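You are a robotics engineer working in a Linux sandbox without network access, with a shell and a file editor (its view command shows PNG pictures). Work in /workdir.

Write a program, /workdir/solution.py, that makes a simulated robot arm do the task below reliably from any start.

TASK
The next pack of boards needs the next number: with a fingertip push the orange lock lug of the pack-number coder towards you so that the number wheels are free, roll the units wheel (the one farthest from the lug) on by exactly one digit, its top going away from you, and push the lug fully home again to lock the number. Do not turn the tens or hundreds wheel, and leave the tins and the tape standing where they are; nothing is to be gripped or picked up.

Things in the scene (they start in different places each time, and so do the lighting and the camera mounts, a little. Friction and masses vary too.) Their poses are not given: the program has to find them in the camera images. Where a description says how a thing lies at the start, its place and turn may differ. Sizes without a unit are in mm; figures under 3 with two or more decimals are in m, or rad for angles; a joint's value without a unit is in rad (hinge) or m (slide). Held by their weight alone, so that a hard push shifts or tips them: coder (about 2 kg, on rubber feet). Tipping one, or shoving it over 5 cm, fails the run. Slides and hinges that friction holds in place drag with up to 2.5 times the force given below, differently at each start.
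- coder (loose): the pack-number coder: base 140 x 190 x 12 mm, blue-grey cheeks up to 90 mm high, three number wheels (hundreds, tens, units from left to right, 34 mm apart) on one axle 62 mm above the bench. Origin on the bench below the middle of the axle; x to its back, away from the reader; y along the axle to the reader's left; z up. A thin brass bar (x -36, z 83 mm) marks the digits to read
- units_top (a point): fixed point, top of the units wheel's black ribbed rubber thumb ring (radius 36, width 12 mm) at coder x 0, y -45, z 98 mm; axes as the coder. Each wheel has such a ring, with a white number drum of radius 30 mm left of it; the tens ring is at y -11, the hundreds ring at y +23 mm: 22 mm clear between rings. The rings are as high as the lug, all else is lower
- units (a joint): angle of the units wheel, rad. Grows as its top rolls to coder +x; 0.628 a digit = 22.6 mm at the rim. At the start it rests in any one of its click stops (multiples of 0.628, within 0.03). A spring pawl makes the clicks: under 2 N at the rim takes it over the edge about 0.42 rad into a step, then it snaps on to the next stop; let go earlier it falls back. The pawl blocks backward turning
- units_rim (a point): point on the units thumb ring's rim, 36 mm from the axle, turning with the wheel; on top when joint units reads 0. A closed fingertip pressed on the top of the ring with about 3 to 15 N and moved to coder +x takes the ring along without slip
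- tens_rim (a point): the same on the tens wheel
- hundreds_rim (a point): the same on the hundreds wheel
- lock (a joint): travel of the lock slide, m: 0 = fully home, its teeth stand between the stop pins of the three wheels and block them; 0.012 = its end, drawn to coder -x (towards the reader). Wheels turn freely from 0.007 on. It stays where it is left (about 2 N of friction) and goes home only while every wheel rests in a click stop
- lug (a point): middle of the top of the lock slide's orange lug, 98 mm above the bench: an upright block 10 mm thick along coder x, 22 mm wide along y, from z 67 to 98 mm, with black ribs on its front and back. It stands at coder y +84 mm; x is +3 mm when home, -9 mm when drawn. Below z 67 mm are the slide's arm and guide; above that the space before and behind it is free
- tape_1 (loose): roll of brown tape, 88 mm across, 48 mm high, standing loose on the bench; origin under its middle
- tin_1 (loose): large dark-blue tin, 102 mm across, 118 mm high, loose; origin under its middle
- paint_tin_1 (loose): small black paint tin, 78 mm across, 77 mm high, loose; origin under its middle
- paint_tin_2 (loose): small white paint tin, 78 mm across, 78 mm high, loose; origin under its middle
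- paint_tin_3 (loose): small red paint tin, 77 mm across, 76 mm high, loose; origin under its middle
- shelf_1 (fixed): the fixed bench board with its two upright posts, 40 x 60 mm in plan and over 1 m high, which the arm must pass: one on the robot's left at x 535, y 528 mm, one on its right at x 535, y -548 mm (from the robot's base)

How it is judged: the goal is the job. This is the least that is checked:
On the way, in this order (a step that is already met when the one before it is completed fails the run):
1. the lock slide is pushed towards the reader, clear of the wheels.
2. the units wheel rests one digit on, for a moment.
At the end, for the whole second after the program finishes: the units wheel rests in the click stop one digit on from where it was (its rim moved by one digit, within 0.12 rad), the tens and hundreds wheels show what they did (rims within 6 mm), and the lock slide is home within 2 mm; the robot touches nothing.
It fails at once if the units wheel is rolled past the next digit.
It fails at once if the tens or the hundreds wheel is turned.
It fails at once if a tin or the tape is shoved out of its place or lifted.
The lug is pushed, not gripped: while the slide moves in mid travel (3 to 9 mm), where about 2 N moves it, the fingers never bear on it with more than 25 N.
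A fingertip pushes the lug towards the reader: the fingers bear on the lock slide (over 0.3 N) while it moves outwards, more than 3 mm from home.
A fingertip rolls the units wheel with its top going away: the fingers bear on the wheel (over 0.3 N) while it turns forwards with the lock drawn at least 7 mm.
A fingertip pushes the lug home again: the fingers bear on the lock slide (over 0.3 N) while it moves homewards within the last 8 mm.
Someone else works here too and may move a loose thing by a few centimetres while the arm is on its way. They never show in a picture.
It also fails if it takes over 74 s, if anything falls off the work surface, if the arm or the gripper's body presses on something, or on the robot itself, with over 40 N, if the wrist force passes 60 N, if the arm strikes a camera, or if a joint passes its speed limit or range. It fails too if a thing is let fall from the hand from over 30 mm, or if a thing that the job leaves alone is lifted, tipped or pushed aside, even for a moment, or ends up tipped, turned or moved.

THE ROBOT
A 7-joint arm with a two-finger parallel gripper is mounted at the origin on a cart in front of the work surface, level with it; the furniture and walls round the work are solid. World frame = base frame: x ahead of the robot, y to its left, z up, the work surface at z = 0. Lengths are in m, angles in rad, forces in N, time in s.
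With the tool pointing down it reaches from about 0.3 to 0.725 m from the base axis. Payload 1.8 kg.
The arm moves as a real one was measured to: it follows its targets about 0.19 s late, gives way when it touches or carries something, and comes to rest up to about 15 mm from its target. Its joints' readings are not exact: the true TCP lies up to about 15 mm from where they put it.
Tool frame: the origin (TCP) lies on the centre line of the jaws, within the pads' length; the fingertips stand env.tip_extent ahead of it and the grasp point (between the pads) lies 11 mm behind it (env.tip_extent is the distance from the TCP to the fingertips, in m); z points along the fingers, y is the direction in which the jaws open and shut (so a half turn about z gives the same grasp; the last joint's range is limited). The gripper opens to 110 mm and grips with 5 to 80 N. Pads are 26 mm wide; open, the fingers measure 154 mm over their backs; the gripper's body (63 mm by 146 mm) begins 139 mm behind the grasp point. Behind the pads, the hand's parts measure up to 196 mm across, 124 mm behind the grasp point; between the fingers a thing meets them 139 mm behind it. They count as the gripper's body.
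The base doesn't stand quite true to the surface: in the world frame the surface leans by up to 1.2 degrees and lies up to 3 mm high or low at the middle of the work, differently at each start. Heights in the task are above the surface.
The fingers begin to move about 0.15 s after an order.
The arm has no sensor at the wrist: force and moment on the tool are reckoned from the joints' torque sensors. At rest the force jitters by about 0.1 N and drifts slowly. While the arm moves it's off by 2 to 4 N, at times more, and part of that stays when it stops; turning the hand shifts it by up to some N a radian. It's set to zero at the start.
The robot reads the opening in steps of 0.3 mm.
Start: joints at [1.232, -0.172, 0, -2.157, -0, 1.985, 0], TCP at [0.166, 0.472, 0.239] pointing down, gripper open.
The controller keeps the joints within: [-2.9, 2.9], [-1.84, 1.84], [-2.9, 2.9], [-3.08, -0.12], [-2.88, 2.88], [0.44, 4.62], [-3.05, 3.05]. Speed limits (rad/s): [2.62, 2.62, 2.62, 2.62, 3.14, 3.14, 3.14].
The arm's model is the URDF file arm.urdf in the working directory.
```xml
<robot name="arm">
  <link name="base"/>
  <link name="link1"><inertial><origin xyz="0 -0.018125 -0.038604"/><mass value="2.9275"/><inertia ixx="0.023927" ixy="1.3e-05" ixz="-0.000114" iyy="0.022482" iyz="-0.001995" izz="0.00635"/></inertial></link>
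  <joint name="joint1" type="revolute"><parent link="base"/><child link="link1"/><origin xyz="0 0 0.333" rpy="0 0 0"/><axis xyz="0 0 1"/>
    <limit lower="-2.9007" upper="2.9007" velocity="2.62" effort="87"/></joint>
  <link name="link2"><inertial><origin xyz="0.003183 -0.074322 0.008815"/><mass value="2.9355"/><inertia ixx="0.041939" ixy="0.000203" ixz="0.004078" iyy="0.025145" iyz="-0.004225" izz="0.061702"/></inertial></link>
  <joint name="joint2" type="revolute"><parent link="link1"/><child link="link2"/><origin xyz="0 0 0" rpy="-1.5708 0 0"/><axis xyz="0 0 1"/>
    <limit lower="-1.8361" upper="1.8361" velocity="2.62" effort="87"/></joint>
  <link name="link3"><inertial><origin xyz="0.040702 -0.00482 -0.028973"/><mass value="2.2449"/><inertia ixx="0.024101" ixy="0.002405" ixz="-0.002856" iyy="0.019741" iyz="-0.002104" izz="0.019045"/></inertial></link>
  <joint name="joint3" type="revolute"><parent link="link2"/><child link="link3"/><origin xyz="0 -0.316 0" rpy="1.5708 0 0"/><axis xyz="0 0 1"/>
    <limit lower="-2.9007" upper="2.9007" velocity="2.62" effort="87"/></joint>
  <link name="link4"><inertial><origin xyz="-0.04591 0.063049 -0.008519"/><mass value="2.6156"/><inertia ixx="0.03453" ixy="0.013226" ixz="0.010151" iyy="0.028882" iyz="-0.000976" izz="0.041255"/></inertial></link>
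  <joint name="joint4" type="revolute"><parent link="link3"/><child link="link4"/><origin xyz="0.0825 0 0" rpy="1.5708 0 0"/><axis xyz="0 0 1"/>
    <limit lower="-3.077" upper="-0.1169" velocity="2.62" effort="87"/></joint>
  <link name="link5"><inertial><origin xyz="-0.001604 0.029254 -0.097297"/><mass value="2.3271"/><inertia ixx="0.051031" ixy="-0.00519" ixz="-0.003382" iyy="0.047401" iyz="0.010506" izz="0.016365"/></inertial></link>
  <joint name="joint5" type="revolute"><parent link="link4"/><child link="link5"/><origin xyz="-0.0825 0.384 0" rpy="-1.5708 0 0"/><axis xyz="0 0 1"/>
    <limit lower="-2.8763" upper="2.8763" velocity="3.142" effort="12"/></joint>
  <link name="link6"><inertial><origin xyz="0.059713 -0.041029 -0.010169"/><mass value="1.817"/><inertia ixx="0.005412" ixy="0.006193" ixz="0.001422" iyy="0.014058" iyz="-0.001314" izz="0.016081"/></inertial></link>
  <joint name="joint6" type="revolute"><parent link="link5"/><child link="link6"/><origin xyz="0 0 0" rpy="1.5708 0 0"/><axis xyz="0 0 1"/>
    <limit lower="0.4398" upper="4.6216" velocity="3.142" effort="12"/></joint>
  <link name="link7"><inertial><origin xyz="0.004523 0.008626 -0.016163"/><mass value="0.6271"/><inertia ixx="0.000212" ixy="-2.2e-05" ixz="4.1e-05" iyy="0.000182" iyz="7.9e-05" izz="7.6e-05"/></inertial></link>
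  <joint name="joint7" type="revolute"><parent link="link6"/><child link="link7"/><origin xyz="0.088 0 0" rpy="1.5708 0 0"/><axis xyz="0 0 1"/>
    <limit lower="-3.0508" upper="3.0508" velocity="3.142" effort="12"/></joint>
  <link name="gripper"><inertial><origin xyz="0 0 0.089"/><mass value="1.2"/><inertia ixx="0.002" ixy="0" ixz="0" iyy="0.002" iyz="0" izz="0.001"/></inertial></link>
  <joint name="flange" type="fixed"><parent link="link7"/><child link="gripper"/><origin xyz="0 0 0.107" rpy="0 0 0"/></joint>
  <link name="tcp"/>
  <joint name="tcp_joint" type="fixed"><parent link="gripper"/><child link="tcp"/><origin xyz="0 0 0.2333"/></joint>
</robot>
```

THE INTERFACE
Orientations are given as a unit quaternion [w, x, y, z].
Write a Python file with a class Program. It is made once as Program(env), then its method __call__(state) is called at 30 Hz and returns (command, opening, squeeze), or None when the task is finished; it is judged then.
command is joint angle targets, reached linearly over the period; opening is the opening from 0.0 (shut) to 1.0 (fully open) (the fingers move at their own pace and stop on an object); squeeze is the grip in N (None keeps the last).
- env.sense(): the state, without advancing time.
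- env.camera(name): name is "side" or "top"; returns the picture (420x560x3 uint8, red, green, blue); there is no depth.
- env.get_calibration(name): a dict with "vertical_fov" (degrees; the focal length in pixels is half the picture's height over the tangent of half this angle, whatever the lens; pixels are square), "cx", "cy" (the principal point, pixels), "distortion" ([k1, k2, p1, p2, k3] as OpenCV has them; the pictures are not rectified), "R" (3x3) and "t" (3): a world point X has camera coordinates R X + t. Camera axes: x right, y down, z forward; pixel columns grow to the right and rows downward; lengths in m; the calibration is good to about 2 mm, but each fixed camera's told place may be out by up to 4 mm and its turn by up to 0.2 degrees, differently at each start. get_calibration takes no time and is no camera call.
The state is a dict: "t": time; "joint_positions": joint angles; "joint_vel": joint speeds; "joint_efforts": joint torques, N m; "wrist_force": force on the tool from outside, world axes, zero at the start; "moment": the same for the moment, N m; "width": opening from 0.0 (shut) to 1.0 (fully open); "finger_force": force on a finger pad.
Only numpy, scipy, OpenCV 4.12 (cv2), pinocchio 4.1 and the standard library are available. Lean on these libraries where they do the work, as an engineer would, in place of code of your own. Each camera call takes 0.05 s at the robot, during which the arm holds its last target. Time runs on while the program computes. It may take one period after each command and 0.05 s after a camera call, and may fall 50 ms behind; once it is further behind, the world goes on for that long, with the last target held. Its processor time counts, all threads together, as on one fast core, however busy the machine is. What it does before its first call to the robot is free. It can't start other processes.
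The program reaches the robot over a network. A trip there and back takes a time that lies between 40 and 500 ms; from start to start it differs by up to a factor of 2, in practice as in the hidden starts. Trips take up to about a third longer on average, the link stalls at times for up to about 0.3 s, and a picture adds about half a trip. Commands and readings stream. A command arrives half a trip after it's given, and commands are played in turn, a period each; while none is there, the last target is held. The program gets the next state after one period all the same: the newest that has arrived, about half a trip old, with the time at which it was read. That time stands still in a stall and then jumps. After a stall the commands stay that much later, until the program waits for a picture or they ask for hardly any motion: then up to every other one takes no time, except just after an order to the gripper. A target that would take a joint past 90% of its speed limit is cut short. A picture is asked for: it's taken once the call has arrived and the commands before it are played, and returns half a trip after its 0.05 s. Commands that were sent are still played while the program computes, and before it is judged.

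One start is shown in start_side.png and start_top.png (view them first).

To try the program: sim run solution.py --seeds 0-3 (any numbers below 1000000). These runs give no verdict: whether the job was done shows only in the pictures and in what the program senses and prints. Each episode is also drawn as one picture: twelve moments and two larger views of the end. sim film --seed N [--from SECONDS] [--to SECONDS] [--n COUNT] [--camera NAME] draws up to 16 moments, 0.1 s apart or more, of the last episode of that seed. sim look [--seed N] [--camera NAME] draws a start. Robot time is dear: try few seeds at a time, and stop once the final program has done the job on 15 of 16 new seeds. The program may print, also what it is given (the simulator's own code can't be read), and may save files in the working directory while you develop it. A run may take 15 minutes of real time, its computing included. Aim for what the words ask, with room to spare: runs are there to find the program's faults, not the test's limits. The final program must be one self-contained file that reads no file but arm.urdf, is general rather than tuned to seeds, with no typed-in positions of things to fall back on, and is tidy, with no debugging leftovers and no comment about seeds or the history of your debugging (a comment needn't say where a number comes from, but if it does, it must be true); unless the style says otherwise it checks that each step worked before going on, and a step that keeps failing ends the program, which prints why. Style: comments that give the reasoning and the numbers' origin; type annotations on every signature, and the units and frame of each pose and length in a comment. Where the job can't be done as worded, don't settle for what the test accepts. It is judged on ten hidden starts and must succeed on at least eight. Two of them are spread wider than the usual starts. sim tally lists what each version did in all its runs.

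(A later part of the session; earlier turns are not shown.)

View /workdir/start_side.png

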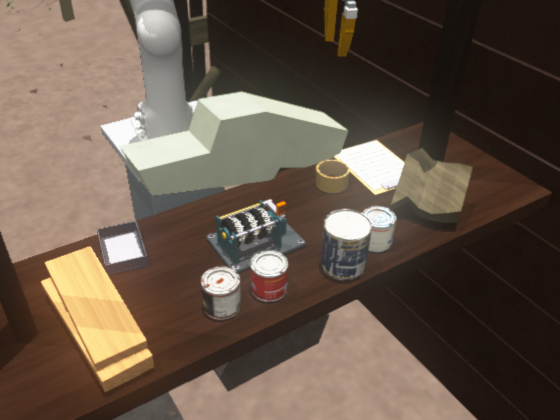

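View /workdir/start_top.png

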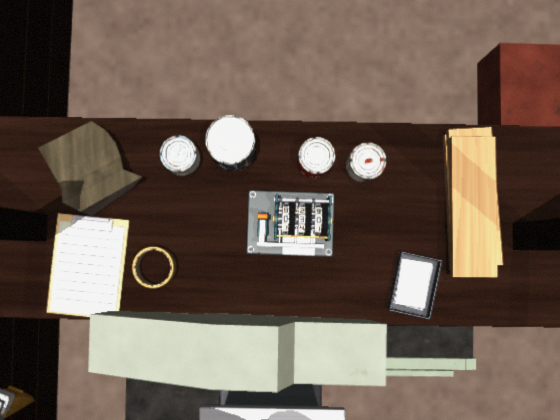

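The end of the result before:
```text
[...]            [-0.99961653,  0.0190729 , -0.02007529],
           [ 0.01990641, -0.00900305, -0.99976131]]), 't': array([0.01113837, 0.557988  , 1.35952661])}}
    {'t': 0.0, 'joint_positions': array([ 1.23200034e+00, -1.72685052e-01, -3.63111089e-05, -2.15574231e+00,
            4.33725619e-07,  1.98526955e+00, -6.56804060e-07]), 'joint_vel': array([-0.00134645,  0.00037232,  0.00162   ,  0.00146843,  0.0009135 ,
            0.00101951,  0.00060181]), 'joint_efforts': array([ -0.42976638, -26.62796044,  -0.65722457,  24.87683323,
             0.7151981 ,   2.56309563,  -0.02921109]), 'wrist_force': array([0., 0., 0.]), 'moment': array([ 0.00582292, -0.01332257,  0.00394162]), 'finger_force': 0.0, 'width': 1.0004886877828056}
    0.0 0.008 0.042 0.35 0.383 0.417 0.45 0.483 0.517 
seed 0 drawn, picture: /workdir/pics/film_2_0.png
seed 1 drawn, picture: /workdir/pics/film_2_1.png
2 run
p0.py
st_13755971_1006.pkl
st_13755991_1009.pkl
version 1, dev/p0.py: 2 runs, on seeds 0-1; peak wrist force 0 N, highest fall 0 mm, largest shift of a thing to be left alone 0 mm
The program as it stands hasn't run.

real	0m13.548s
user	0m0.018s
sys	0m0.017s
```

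```bash
cd /workdir; for s in 2 3 4 5; do sim look --seed $s --camera top; done; python3 -c "
import cv2,numpy as np,pickle,glob
ims=[]
for f in sorted(glob.glob('dev/st_*.pkl')):
    d=pickle.load(open(f,'rb'))
    for c in ('side','top'): print(-d[c]['R'].T@d[c]['t'])
    ims.append(d['im']['top'][...,::-1])
ims+=[cv2.imread(f'pics/look_{i}.png') for i in range(7,11)]
cv2.imwrite('z.png',np.vstack([np.hstack(ims[i:i+2]) for i in (0,2,4)]))"
```

View /workdir/z.png

View /workdir/pics/film_2_0.png

```text
picture: /workdir/pics/look_7.png
picture: /workdir/pics/look_8.png
picture: /workdir/pics/look_9.png
picture: /workdir/pics/look_10.png
[ 1.42384504 -0.55936135  0.88178183]
[0.5064648  0.00737024 1.37520899]
[ 1.45600687 -0.54331873  0.89461058]
[0.53092513 0.01273334 1.37030786]
```

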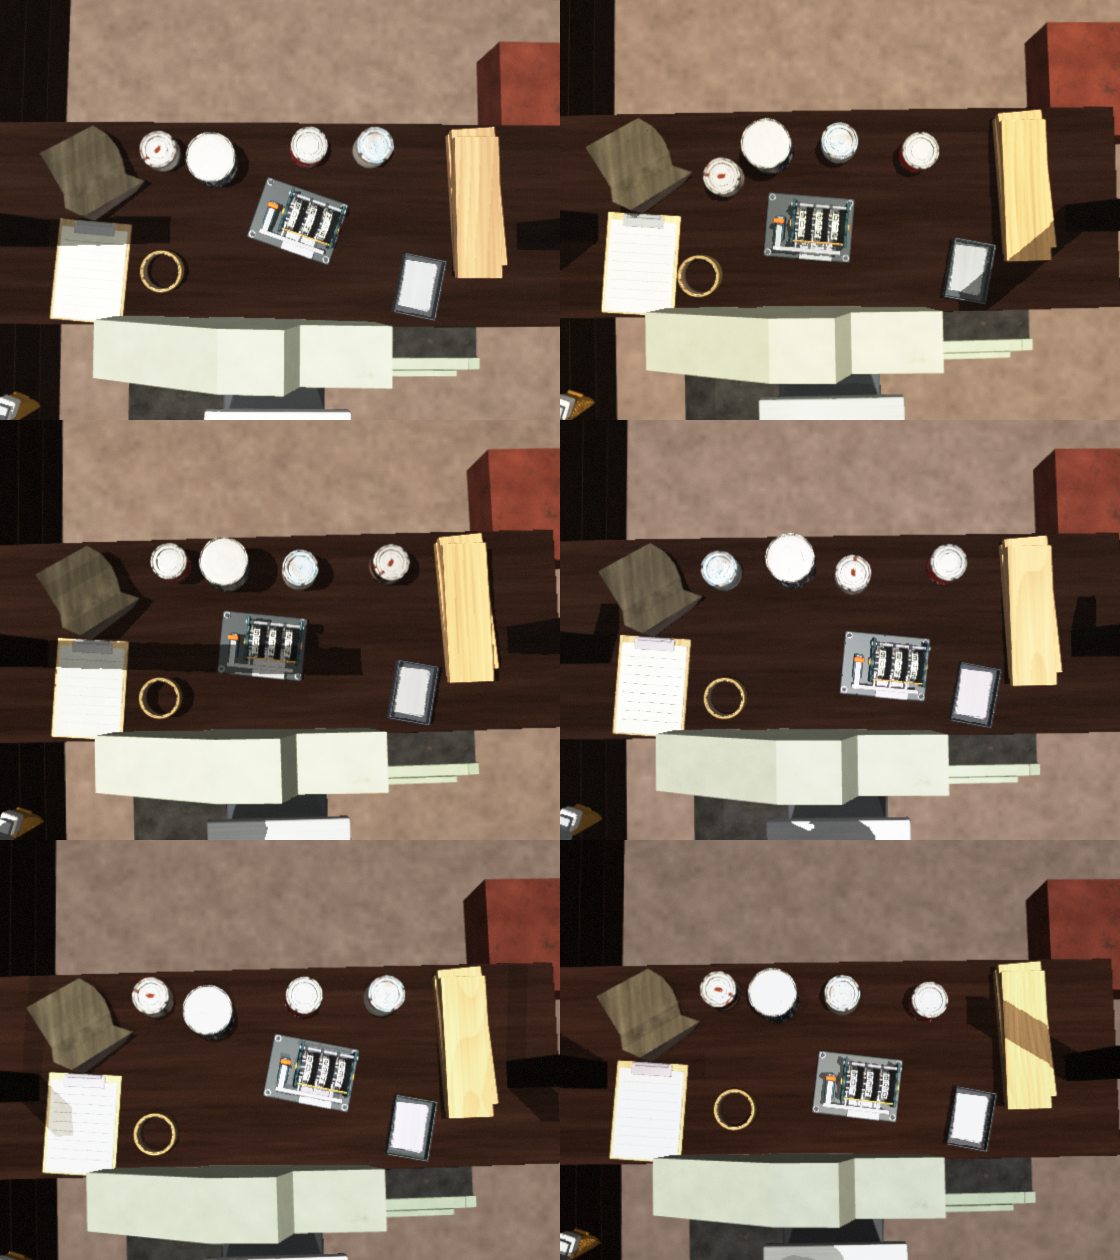

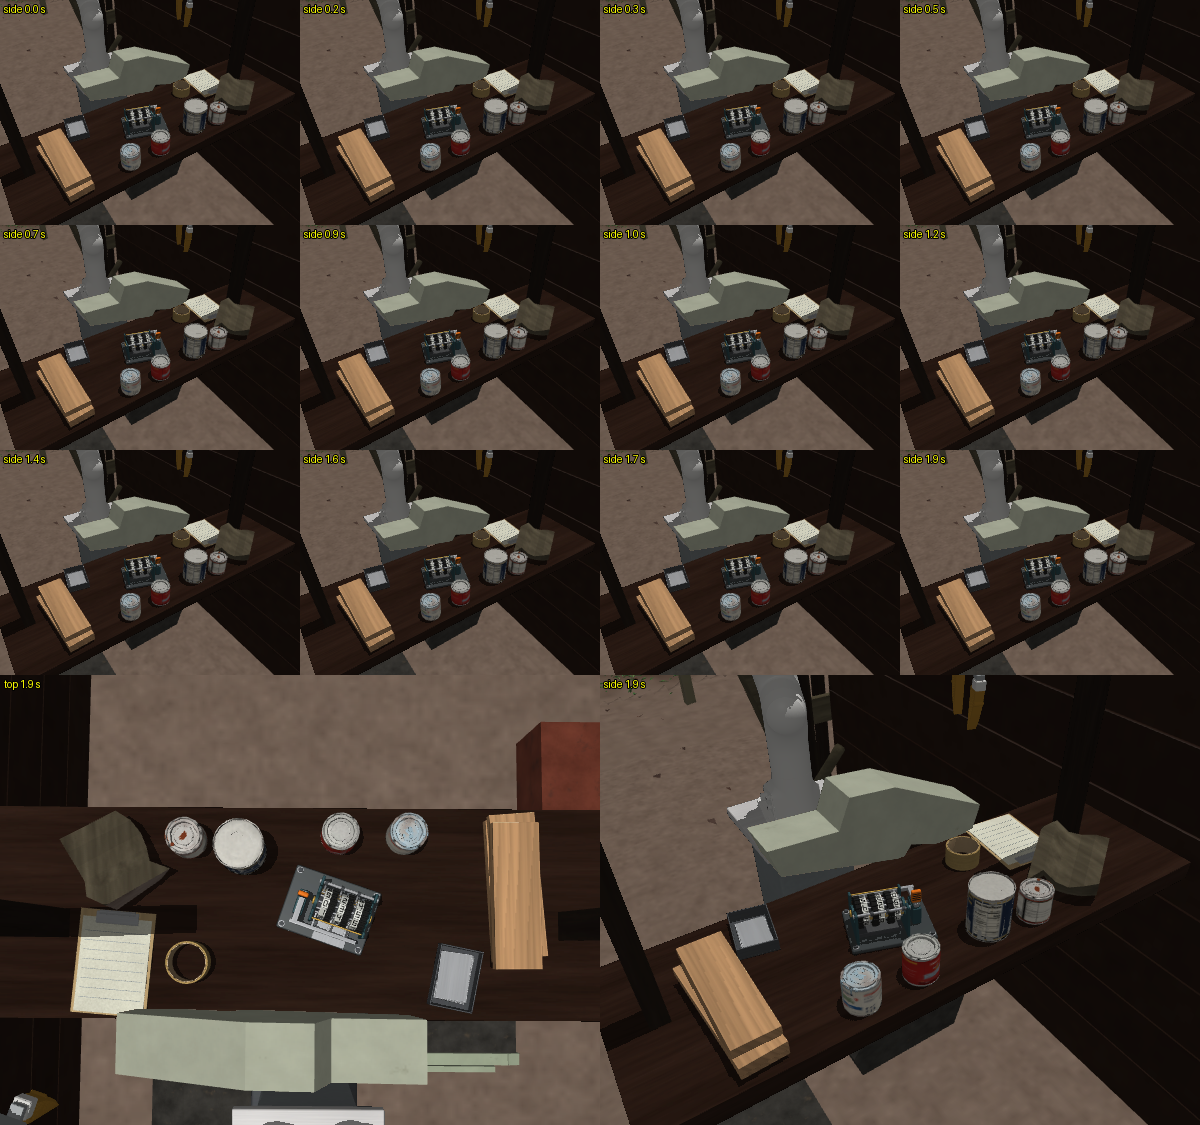

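```bash
cd /workdir; cat > dev/u.py <<'E'
import numpy as np, cv2, pickle, glob
def K(c):
    f=210/np.tan(np.radians(c['vertical_fov'])/2); return np.array([[f,0,c['cx']],[0,f,c['cy']],[0,0,1]])
def proj(c,X):
    return cv2.projectPoints(np.asarray(X,float).reshape(-1,3),cv2.Rodrigues(c['R'])[0],c['t'],K(c),c['distortion'])[0][:,0]
def ray(c,p):
    u=cv2.undistortPoints(np.array([[p]],float),K(c),c['distortion'])[0,0]
    d=c['R'].T@np.r_[u,1]; return -c['R'].T@c['t'],d/np.linalg.norm(d)
def tri(d,ps,pt):
    A=0;b=0
    for c,p in ((d['side'],ps),(d['top'],pt)):
        o,v=ray(c,p);M=np.eye(3)-np.outer(v,v);A=A+M;b=b+M@o
    X=np.linalg.solve(A,b);return X,proj(d['side'],X)[0]-ps
E
python3 -c "
import sys;sys.path.insert(0,'dev')
from u import *
d=pickle.load(open(sorted(glob.glob('dev/st_*.pkl'))[0],'rb'))
for a,b in [((225,118),(285,328)),((203,99),(285,394)),((268,112),(217,328)),((356,127),(95,320)),((138,168),(392,325)),((297,212),(272,205))]: print(tri(d,a,b))
"
cat > dev/p1.py <<'E'
import numpy as np, pickle, time, os, pinocchio as pin
from scipy.spatial.transform import Rotation as Ro
class Program:
    def __init__(s, env):
        s.env=env; s.d={c:env.get_calibration(c) for c in ('side','top')}
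        s.m=pin.buildModelFromUrdf('arm.urdf'); s.da=s.m.createData(); s.f=s.m.getFrameId('tcp')
        s.log=[]; s.pics=[]; s.g=s.run()
    def fk(s,q):
        pin.framesForwardKinematics(s.m,s.da,q); T=s.da.oMf[s.f]; return T.translation.copy(),T.rotation.copy()
    def ik(s,p,R,q):
        q=q.copy()
        for i in range(8):
            a,B=s.fk(q); e=np.r_[p-a,pin.log3(R@B.T)]
            J=pin.computeFrameJacobian(s.m,s.da,q,s.f,pin.LOCAL_WORLD_ALIGNED)
            J=np.vstack([J,np.eye(7)[2]]); q+=np.linalg.solve(J,np.r_[e,-q[2]])
        return q
    def mv(s,p,R,T):
        p=np.array(p);p0,R0=s.fk(s.q);n=int(T*30);w=pin.log3(R@R0.T)
        for i in range(1,n+1):
            u=i/n;u=u*u*(3-2*u); s.q=s.ik(p0+u*(p-p0),pin.exp3(u*w)@R0,s.q); yield
    def wait(s,T):
        for i in range(int(T*30)): yield
    def pic(s):
        s.pics.append((s.st,{c:s.env.camera(c) for c in ('side','top')}))
    def run(s):
        s.q=np.array(s.st['joint_positions']); s.pic()
        D=np.diag([1.,-1,-1]);R=lambda y,t=0:Ro.from_euler('ZY',[y,t]).as_matrix()@D
        yield from s.mv([.36,.30,.30],R(.6),1.5)
        yield from s.mv([.5,.1,.2],R(0),1.5)
        yield from s.wait(1);s.pic()
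        yield from s.mv([.5,.0,.15],R(0),1.)
        yield from s.wait(1);s.pic()
        p=np.array([.5,0,.15])
        for dd in ([.03,0,0],[-.03,0,0],[0,.03,0],[0,-.03,0],[0,0,.03],[0,0,-.03]):
            p=p+dd
            yield from s.mv(p,R(0),2.)
            yield from s.wait(.7)
        s.pic()
        yield from s.mv(p,R(0,-.45),1.5);yield from s.wait(1);s.pic()
        yield from s.mv(p,R(1.),2);yield from s.wait(1);s.pic()
        yield from s.mv(p,R(-.57),2);yield from s.wait(1);s.pic()
    def __call__(s, st):
        s.st=st
        try: next(s.g)
        except StopIteration:
            s.d['log']=s.log;s.d['pics']=s.pics
            pickle.dump(s.d,open(f'/workdir/dev/a_{int(time.time())}_{os.getpid()}.pkl','wb'));return None
        s.log.append((st,s.q.copy()))
        return s.q,0.0,20
E
```

```text
(array([ 0.35994734, -0.01525862,  0.23207739]), array([2.2909564 , 0.07209266]))
(array([ 0.24121211, -0.01355176,  0.22876694]), array([1.13722405, 0.07974615]))
(array([0.35436141, 0.10783766, 0.20911996]), array([ 3.65712515, -0.11691277]))
(array([0.35636905, 0.3791043 , 0.08425993]), array([ 0.60749013, -0.07582142]))
(array([ 0.35610045, -0.22787441,  0.16974508]), array([5.33007265, 0.51511962]))
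(array([0.59706197, 0.01590856, 0.10106283]), array([-0.73216615,  0.02736092]))
```

```bash
cd /workdir; sed -i 's/yield from s.mv(\[.36,.30,.30\],R(.6),1.5)/yield from s.mv([.2,.45,.33],R(1.15),1.); yield from s.mv([.45,.25,.33],R(.5),1.5)/' dev/p1.py; sim run dev/p1.py --seeds 1-2; cat > dev/v1.py <<'E'
import sys;sys.path.insert(0,'dev')
from u import *
import pinocchio as pin
m=pin.buildModelFromUrdf('arm.urdf');da=m.createData();F=m.getFrameId('tcp')
def fk(q):
    pin.framesForwardKinematics(m,da,q);return da.oMf[F].translation.copy(),da.oMf[F].rotation.copy()
E
python3 -c "import matplotlib" ; python3 -c "
import sys;sys.path.insert(0,'dev')
from v1 import *
d=pickle.load(open(sorted(glob.glob('dev/a_*.pkl'))[0],'rb'))
rows=[]
for st,im in d['pics'][1:]:
    p,R=fk(st['joint_positions']);o=[]
    for c in ('side','top'):
        u=proj(d[c],p)[0];x,y=(u-[70,70]).astype(int)
        a=cv2.resize(im[c][y:y+140,x:x+140,::-1],None,fx=3,fy=3,interpolation=cv2.INTER_CUBIC)
        cv2.circle(a,tuple(((proj(d[c],p+.008*R[:,2])[0]-[x,y]+.5)*3).astype(int)),2,(0,255,0),-1);o.append(a)
    rows.append(np.hstack(o))
cv2.imwrite('z.png',np.vstack([np.hstack(rows[i:i+2]) for i in (0,2,4)]))
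"
```

View /workdir/z.png

```text
seed 1: ran (34.93 s)
  peaks (forces smoothed over 0.04 s; joint_speed as a share of its limit): {'wrist_N': 1.33, 'joint_speed': 0.37}
seed 2: ran (34.89 s)
  peaks (forces smoothed over 0.04 s; joint_speed as a share of its limit): {'wrist_N': 1.32, 'joint_speed': 0.37}
seed 1 drawn, picture: /workdir/pics/film_4_1.png
seed 2 drawn, picture: /workdir/pics/film_4_2.png
2 run
Traceback (most recent call last):
  File "<string>", line 1, in <module>
    import matplotlib
ModuleNotFoundError: No module named 'matplotlib'
```

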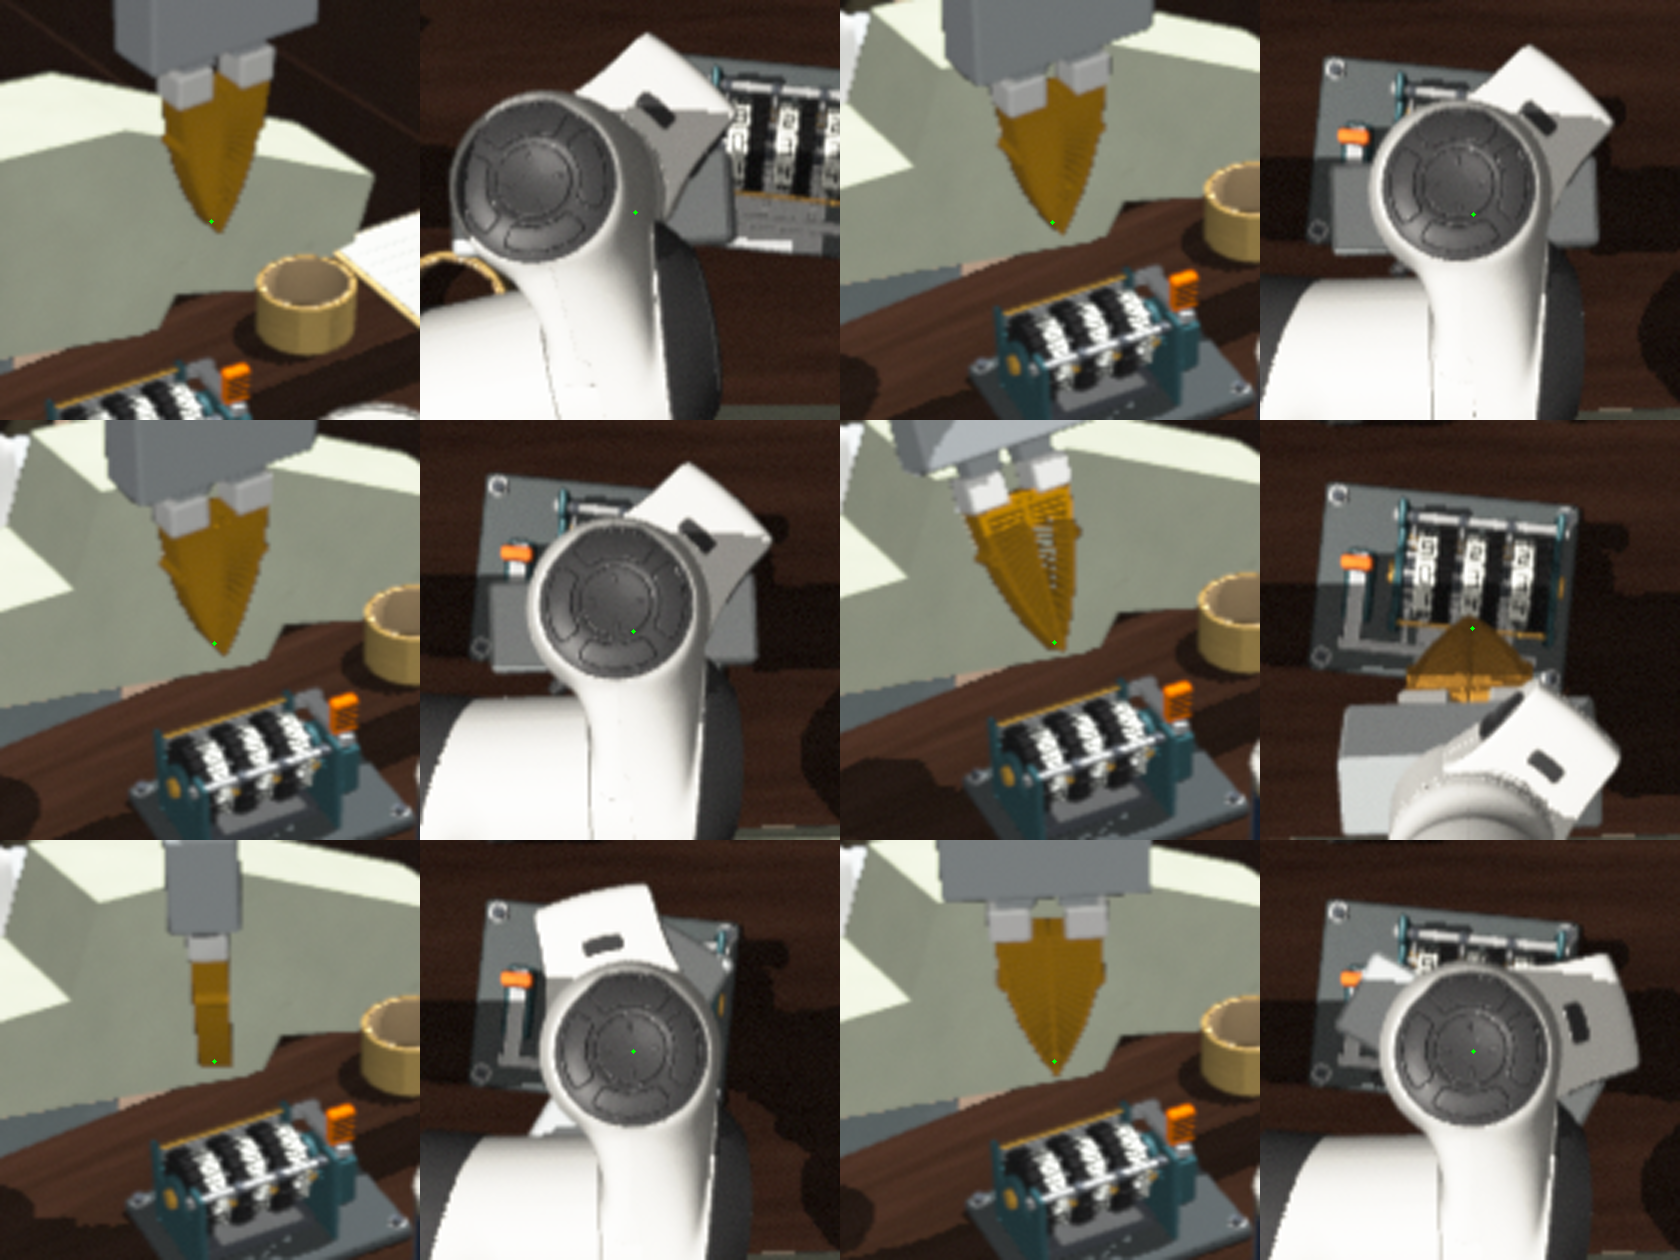

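```bash
cd /workdir; cat >> dev/v1.py <<'E'
def plot(series,fn='z.png',W=1600,H=260):
    out=[]
    for name,t,Y in series:
        Y=np.asarray(Y,float);Y=Y.reshape(len(t),-1);t=np.asarray(t)
        im=np.full((H,W,3),255,np.uint8);lo,hi=np.nanmin(Y),np.nanmax(Y);hi+=1e-9
        X=lambda a:(60+(a-t[0])/(t[-1]-t[0])*(W-70));V=lambda a:H-15-(a-lo)/(hi-lo)*(H-30)
        st=10**np.floor(np.log10((hi-lo)/2.5));st*= 5 if (hi-lo)/st>20 else 2 if (hi-lo)/st>10 else 1
        for v in np.arange(np.ceil(lo/st)*st,hi,st):
            cv2.line(im,(60,int(V(v))),(W,int(V(v))),(225,)*3);cv2.putText(im,f'{v:.4g}' if abs(v)>1e-9 else '0',(2,int(V(v))+4),0,.4,(0,0,0))
        for v in np.arange(np.ceil(t[0]),t[-1],1):
            cv2.line(im,(int(X(v)),0),(int(X(v)),H),(225,)*3);cv2.putText(im,f'{v:.0f}',(int(X(v)),H-2),0,.35,(0,0,0))
        cols=[(0,0,255),(0,160,0),(255,0,0),(150,150,255),(130,220,130),(255,180,150),(0,0,0)]
        for k in range(Y.shape[1]): cv2.polylines(im,[np.c_[X(t),V(Y[:,k])].astype(np.int32)],False,cols[k%7],1,cv2.LINE_AA)
        cv2.putText(im,name,(70,14),0,.5,(0,0,0));out.append(im)
    cv2.imwrite(fn,np.vstack(out))
E
python3 -c "
import sys;sys.path.insert(0,'dev')
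from v1 import *
d=pickle.load(open(sorted(glob.glob('dev/a_*.pkl'))[0],'rb'))
L=[l for l in d['log'] if 5<l[0]['t']<26.5]
t=[s['t'] for s,q in L];P=np.array([fk(s['joint_positions'])[0] for s,q in L]);C=np.array([fk(q)[0] for s,q in L])
o=[.5,0,.15]
plot([('pos',t,np.clip(np.c_[P-o,C-o]*1e3,-15,40)),('err',t,np.clip((P-C)*1e3,-15,15)),('qerr mrad',t,np.clip([1e3*(s['joint_positions']-q) for s,q in L],-30,30)),('F',t,[s['wrist_force'] for s,q in L]),('tau',t,[s['joint_efforts']-pin.computeGeneralizedGravity(m,da,s['joint_positions']) for s,q in L])])
print(L[-1][0]['width'])
"
```

View /workdir/z.png

```text
0.0029954751131221723
```

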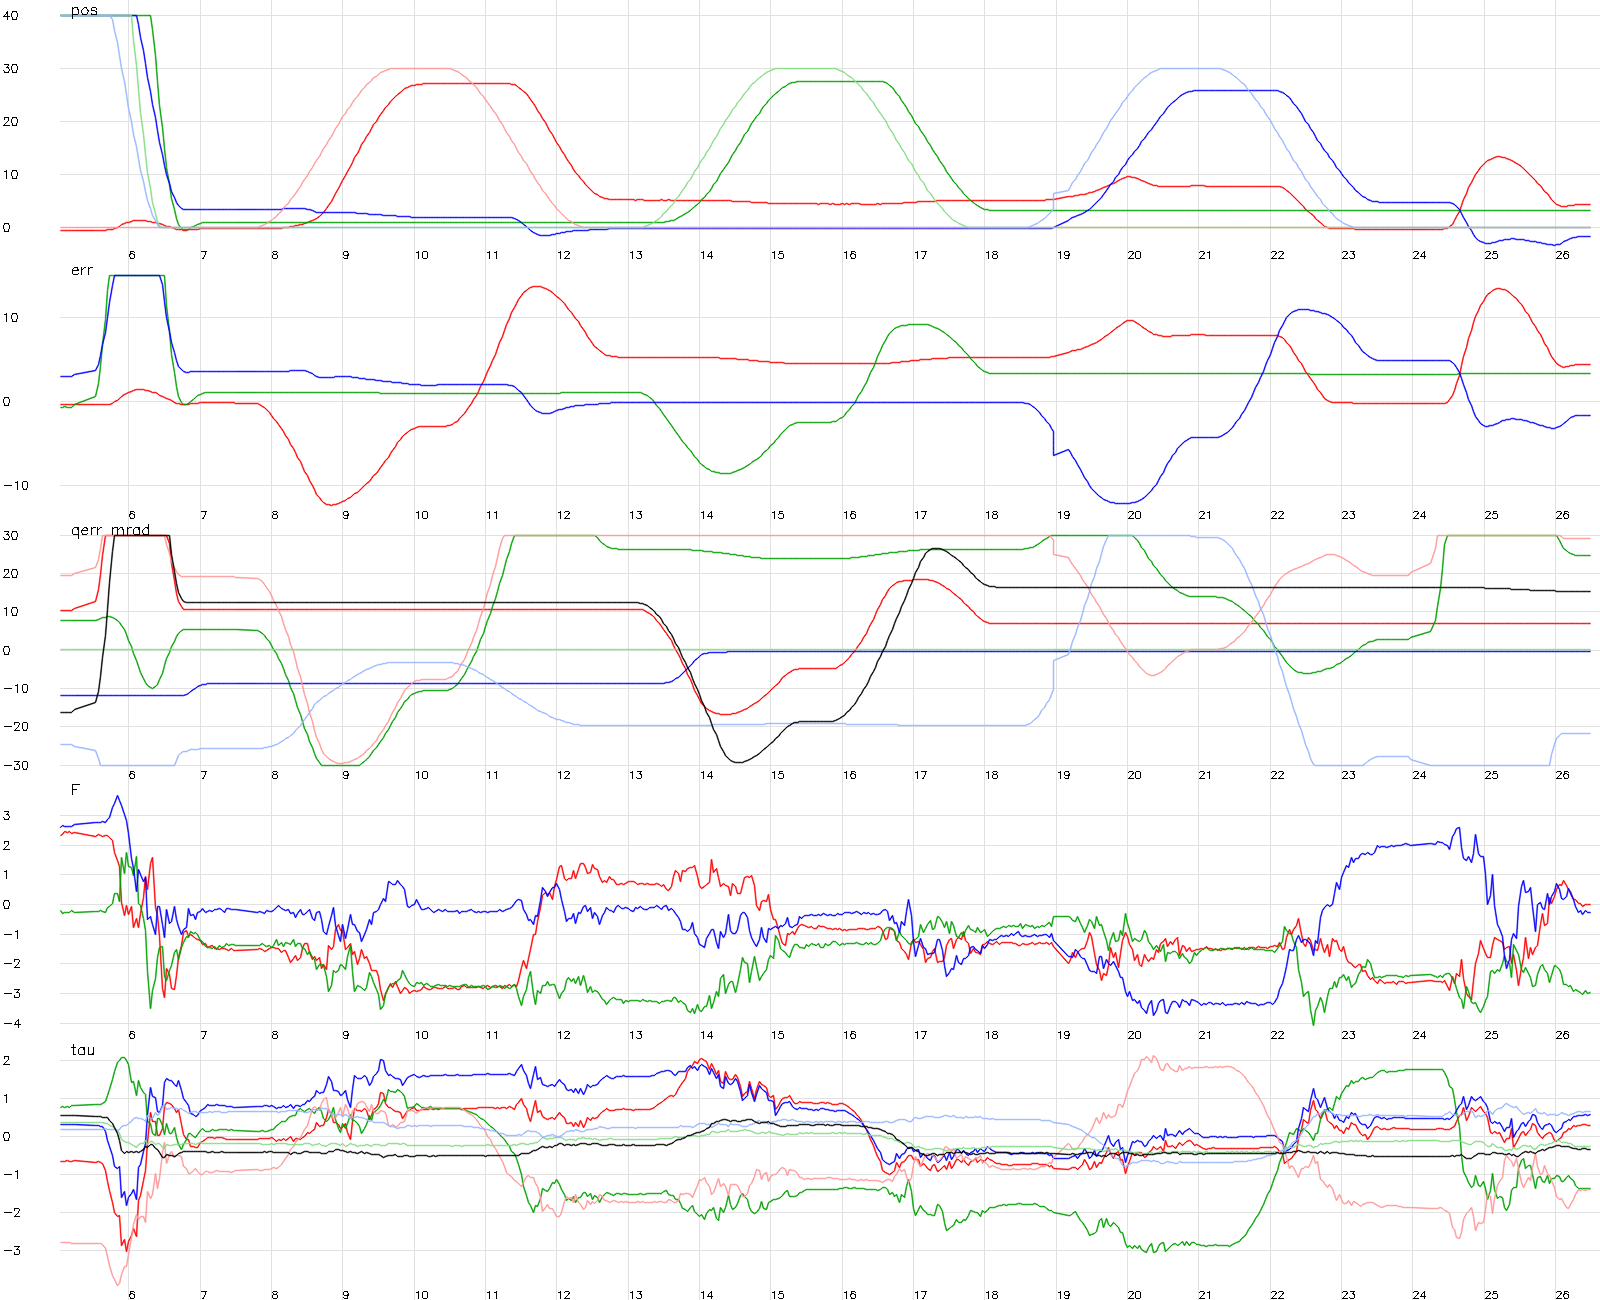

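```bash
cd /workdir; python3 -c "
import sys;sys.path.insert(0,'dev')
from v1 import *
D=[pickle.load(open(f,'rb')) for f in sorted(glob.glob('dev/st_*.pkl'))]
for f in sorted(glob.glob('dev/a_*.pkl')):
    d=pickle.load(open(f,'rb'));d['im']=d['pics'][0][1];D.append(d);d=dict(d);d['im']=d['pics'][4][1];D.append(d)
rows=[[],[],[]]
for d in D:
    for k,c in enumerate(('side','top')):
        im=d['im'][c].astype(float);f=im[...,0]-1.4*im[...,1];f[:150]=0;f[280:]=0;f[:,:200]=0;f[:,350:]=0
        y,x=np.unravel_index(cv2.blur(f,(5,5)).argmax(),f.shape)
        a=d['im'][c][y-16:y+16,x-16:x+16];print(c,x,y,a[16,16],a[20,16])
        rows[k].append(cv2.resize(a[...,::-1],None,fx=9,fy=9,interpolation=0))
cv2.imwrite('z.png',np.vstack([np.hstack(r) for r in rows[:2]]))
rows=[]
for f in sorted(glob.glob('dev/a_*.pkl')):
  d=pickle.load(open(f,'rb'));o=[]
  for i,c in ((3,'side'),(4,'side'),(4,'top'),(5,'side'),(6,'side')):
    st,im=d['pics'][i];p,R=fk(st['joint_positions']);u=proj(d[c],p)[0];x,y=(u-[25,45 if c=='side' else 20]).astype(int)
    o.append(cv2.resize(im[c][y:y+60,x:x+50,::-1],None,fx=7,fy=7,interpolation=0))
  rows.append(np.hstack(o))
cv2.imwrite('z2.png',np.vstack(rows))
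"
```

View /workdir/z.png

View /workdir/z2.png

```text
side 297 212 [253 149   0] [108  59  14]
top 296 161 [107  30  27] [54 33 23]
side 317 182 [254 152   0] [124  63   9]
top 347 167 [80 22 18] [33 19 16]
side 295 196 [254 158   0] [138  68   1]
top 235 217 [253 167  64] [213 210 206]
side 295 196 [254 157   0] [137  68   2]
top 235 217 [253 163  62] [208 205 203]
side 317 182 [254 152   0] [124  63   7]
top 344 164 [81 23 21] [39 14 10]
side 317 182 [254 149   0] [121  61   7]
top 216 220 [252 159  61] [62 72 70]
```

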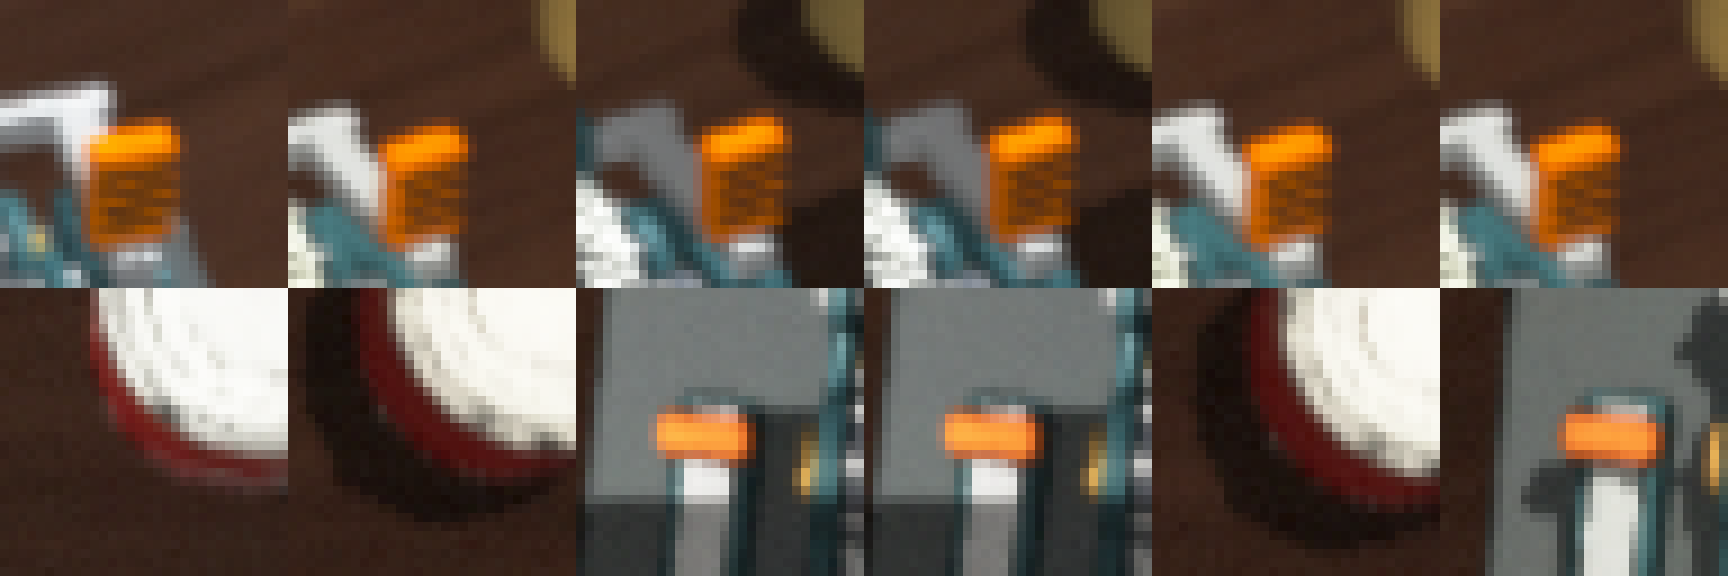

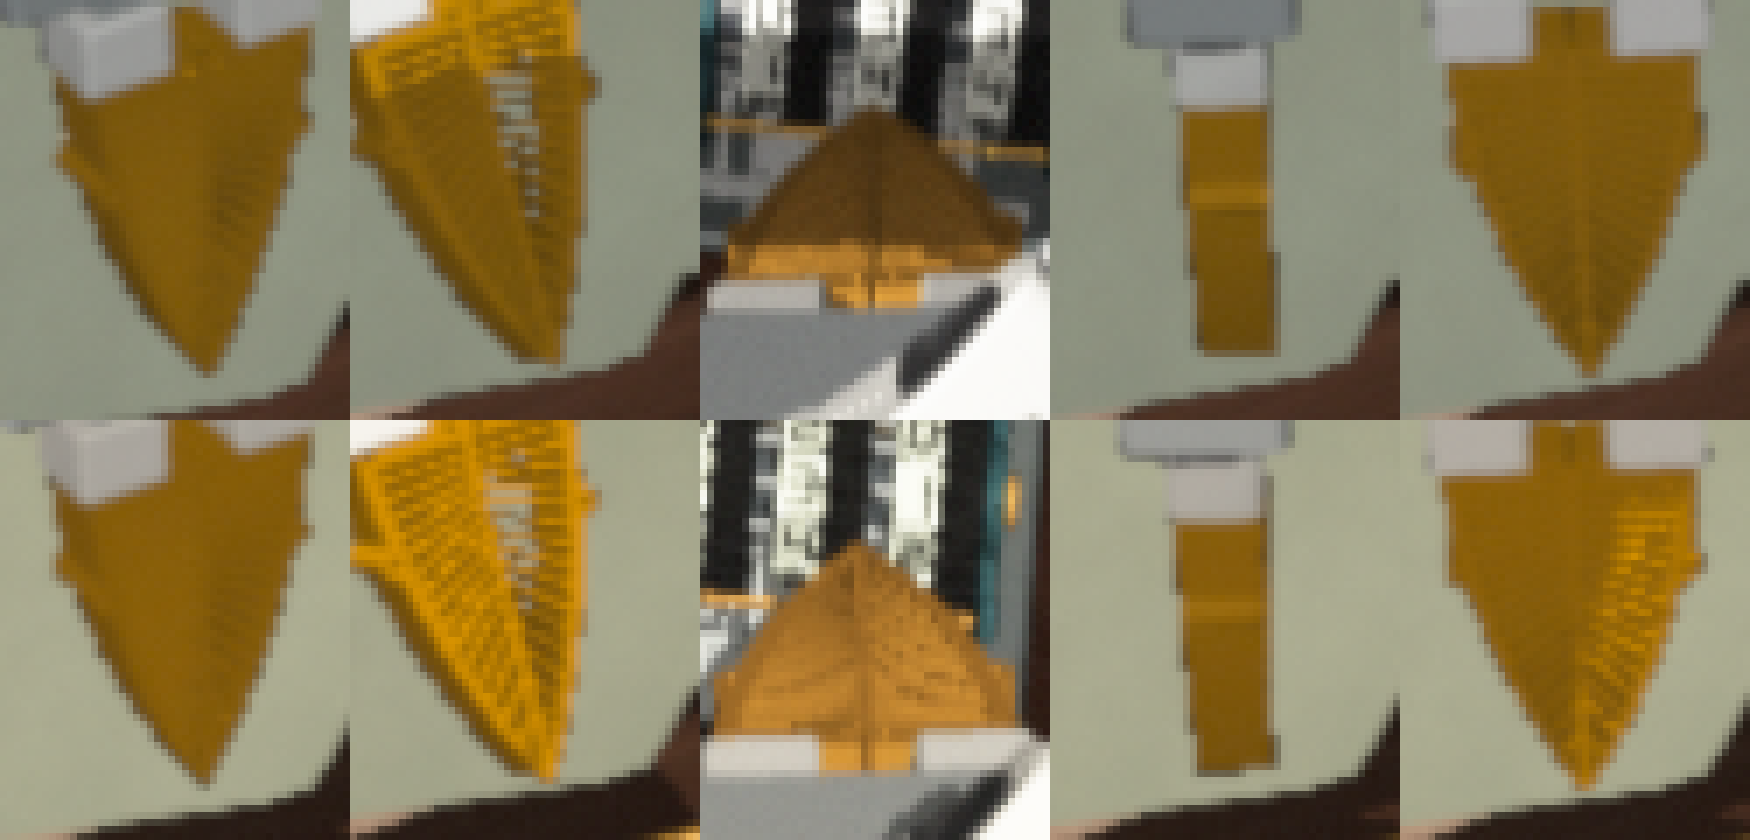

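```bash
cd /workdir; cat > dev/m1.py <<'E'
import sys;sys.path.insert(0,'dev')
from v1 import *
from scipy.ndimage import map_coordinates as mc
from scipy.optimize import minimize
D=[pickle.load(open(f,'rb')) for f in sorted(glob.glob('dev/st_*.pkl'))]
for f in sorted(glob.glob('dev/a_*.pkl'))[:1]:
    d=pickle.load(open(f,'rb'));d['im']=d['pics'][0][1];D.append(d)
def onz(c,p,z):
    o,v=ray(c,p);return o+v*(z-o[2])/v[2]
rows=[]
for d,g,yaw in zip(D,[(272,205),(216,220),(235,217)],[-.36,-.03,-.08]):
    c=d['top'];im=d['im']['top'].astype(float);f=np.clip(im[...,0]-im[...,2]-60,0,None)
    x,y=g;w=f[y-8:y+9,x-8:x+9];yy,xx=np.mgrid[y-8:y+9,x-8:x+9];u=((w*xx).sum()/w.sum(),(w*yy).sum()/w.sum())
    L=onz(c,u,.098)
    B=np.log(im[...,2]+10)
    def W(p,X):
        R=np.array([[np.cos(p[2]),-np.sin(p[2]),0],[np.sin(p[2]),np.cos(p[2]),0],[0,0,1]]);return L*[1,1,0]+(X-[.003,.084,0])@R.T
    def sc(p):
        x0,x1,y0,y1=p[0],p[1],p[3],p[4];s=0
        for e,sg in ((.0015,-1),(-.0015,1)):
            t=np.linspace(.05,.95,30);X=np.r_[np.c_[0*t+x0-e,y0+t*(y1-y0)],np.c_[0*t+x1+e,y0+t*(y1-y0)],np.c_[x0+t*(x1-x0),0*t+y0-e],np.c_[x0+t*(x1-x0),0*t+y1+e]]
            U=proj(c,W(p,np.c_[X,0*X[:,0]+.012]));s+=sg*mc(B,U.T[::-1],order=1).mean()
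        return -s
    best=min((minimize(lambda v:sc(v/[1e3,1e3,1e2,1e3,1e3]),[a,a+140,yaw*100,b,b+190],method='Powell') for a in (-80,-75,-70) for b in (-80,-75,-70)),key=lambda r:r.fun)
    print(L,best.x,best.fun);p=best.x/[1e3,1e3,1e2,1e3,1e3]
    o=[]
    for z in (.012,.092):
        xs,ys=np.mgrid[.1:-.1:-.0004,.14:-.1:-.0004];U=proj(c,W(p,np.c_[xs.ravel(),ys.ravel(),0*xs.ravel()+z])).reshape(*xs.shape,2).astype(np.float32)
        a=cv2.remap(d['im']['top'][...,::-1].copy(),U,None,cv2.INTER_CUBIC)
        for v in range(-100,141,20):
            cv2.putText(a,str(v),(int((140-v)/.4),12),0,.35,(0,255,0));cv2.line(a,(int((140-v)/.4),0),(int((140-v)/.4),25),(0,255,0))
            cv2.putText(a,str(v),(0,int((100-v)/.4)),0,.35,(0,255,0));cv2.line(a,(0,int((100-v)/.4)),(25,int((100-v)/.4)),(0,255,0))
        for P in ((0,-45),(0,-11),(0,23),(-36,0),(3,84)): cv2.circle(a,(int((140-P[1])/.4),int((100-P[0])/.4)),2,(0,0,255),-1)
        o.append(a)
    rows.append(np.vstack(o))
cv2.imwrite('z.png',np.hstack(rows))
E
python3 dev/m1.py
```

View /workdir/z.png

```text
[0.59633711 0.0131199  0.098     ] [-75.30866796  64.40225233 -33.48660446 -70.35741954 118.73694178] -0.8351785405677075
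[0.53912313 0.10590964 0.098     ] [-76.61814855  63.07043108 -10.1383407  -70.83377455 117.56089815] -0.8336318043734154
[0.55697522 0.08358138 0.098     ] [-75.52681304  64.33886325 -12.75240485 -69.99757365 119.00949177] -0.7647288743094776
```

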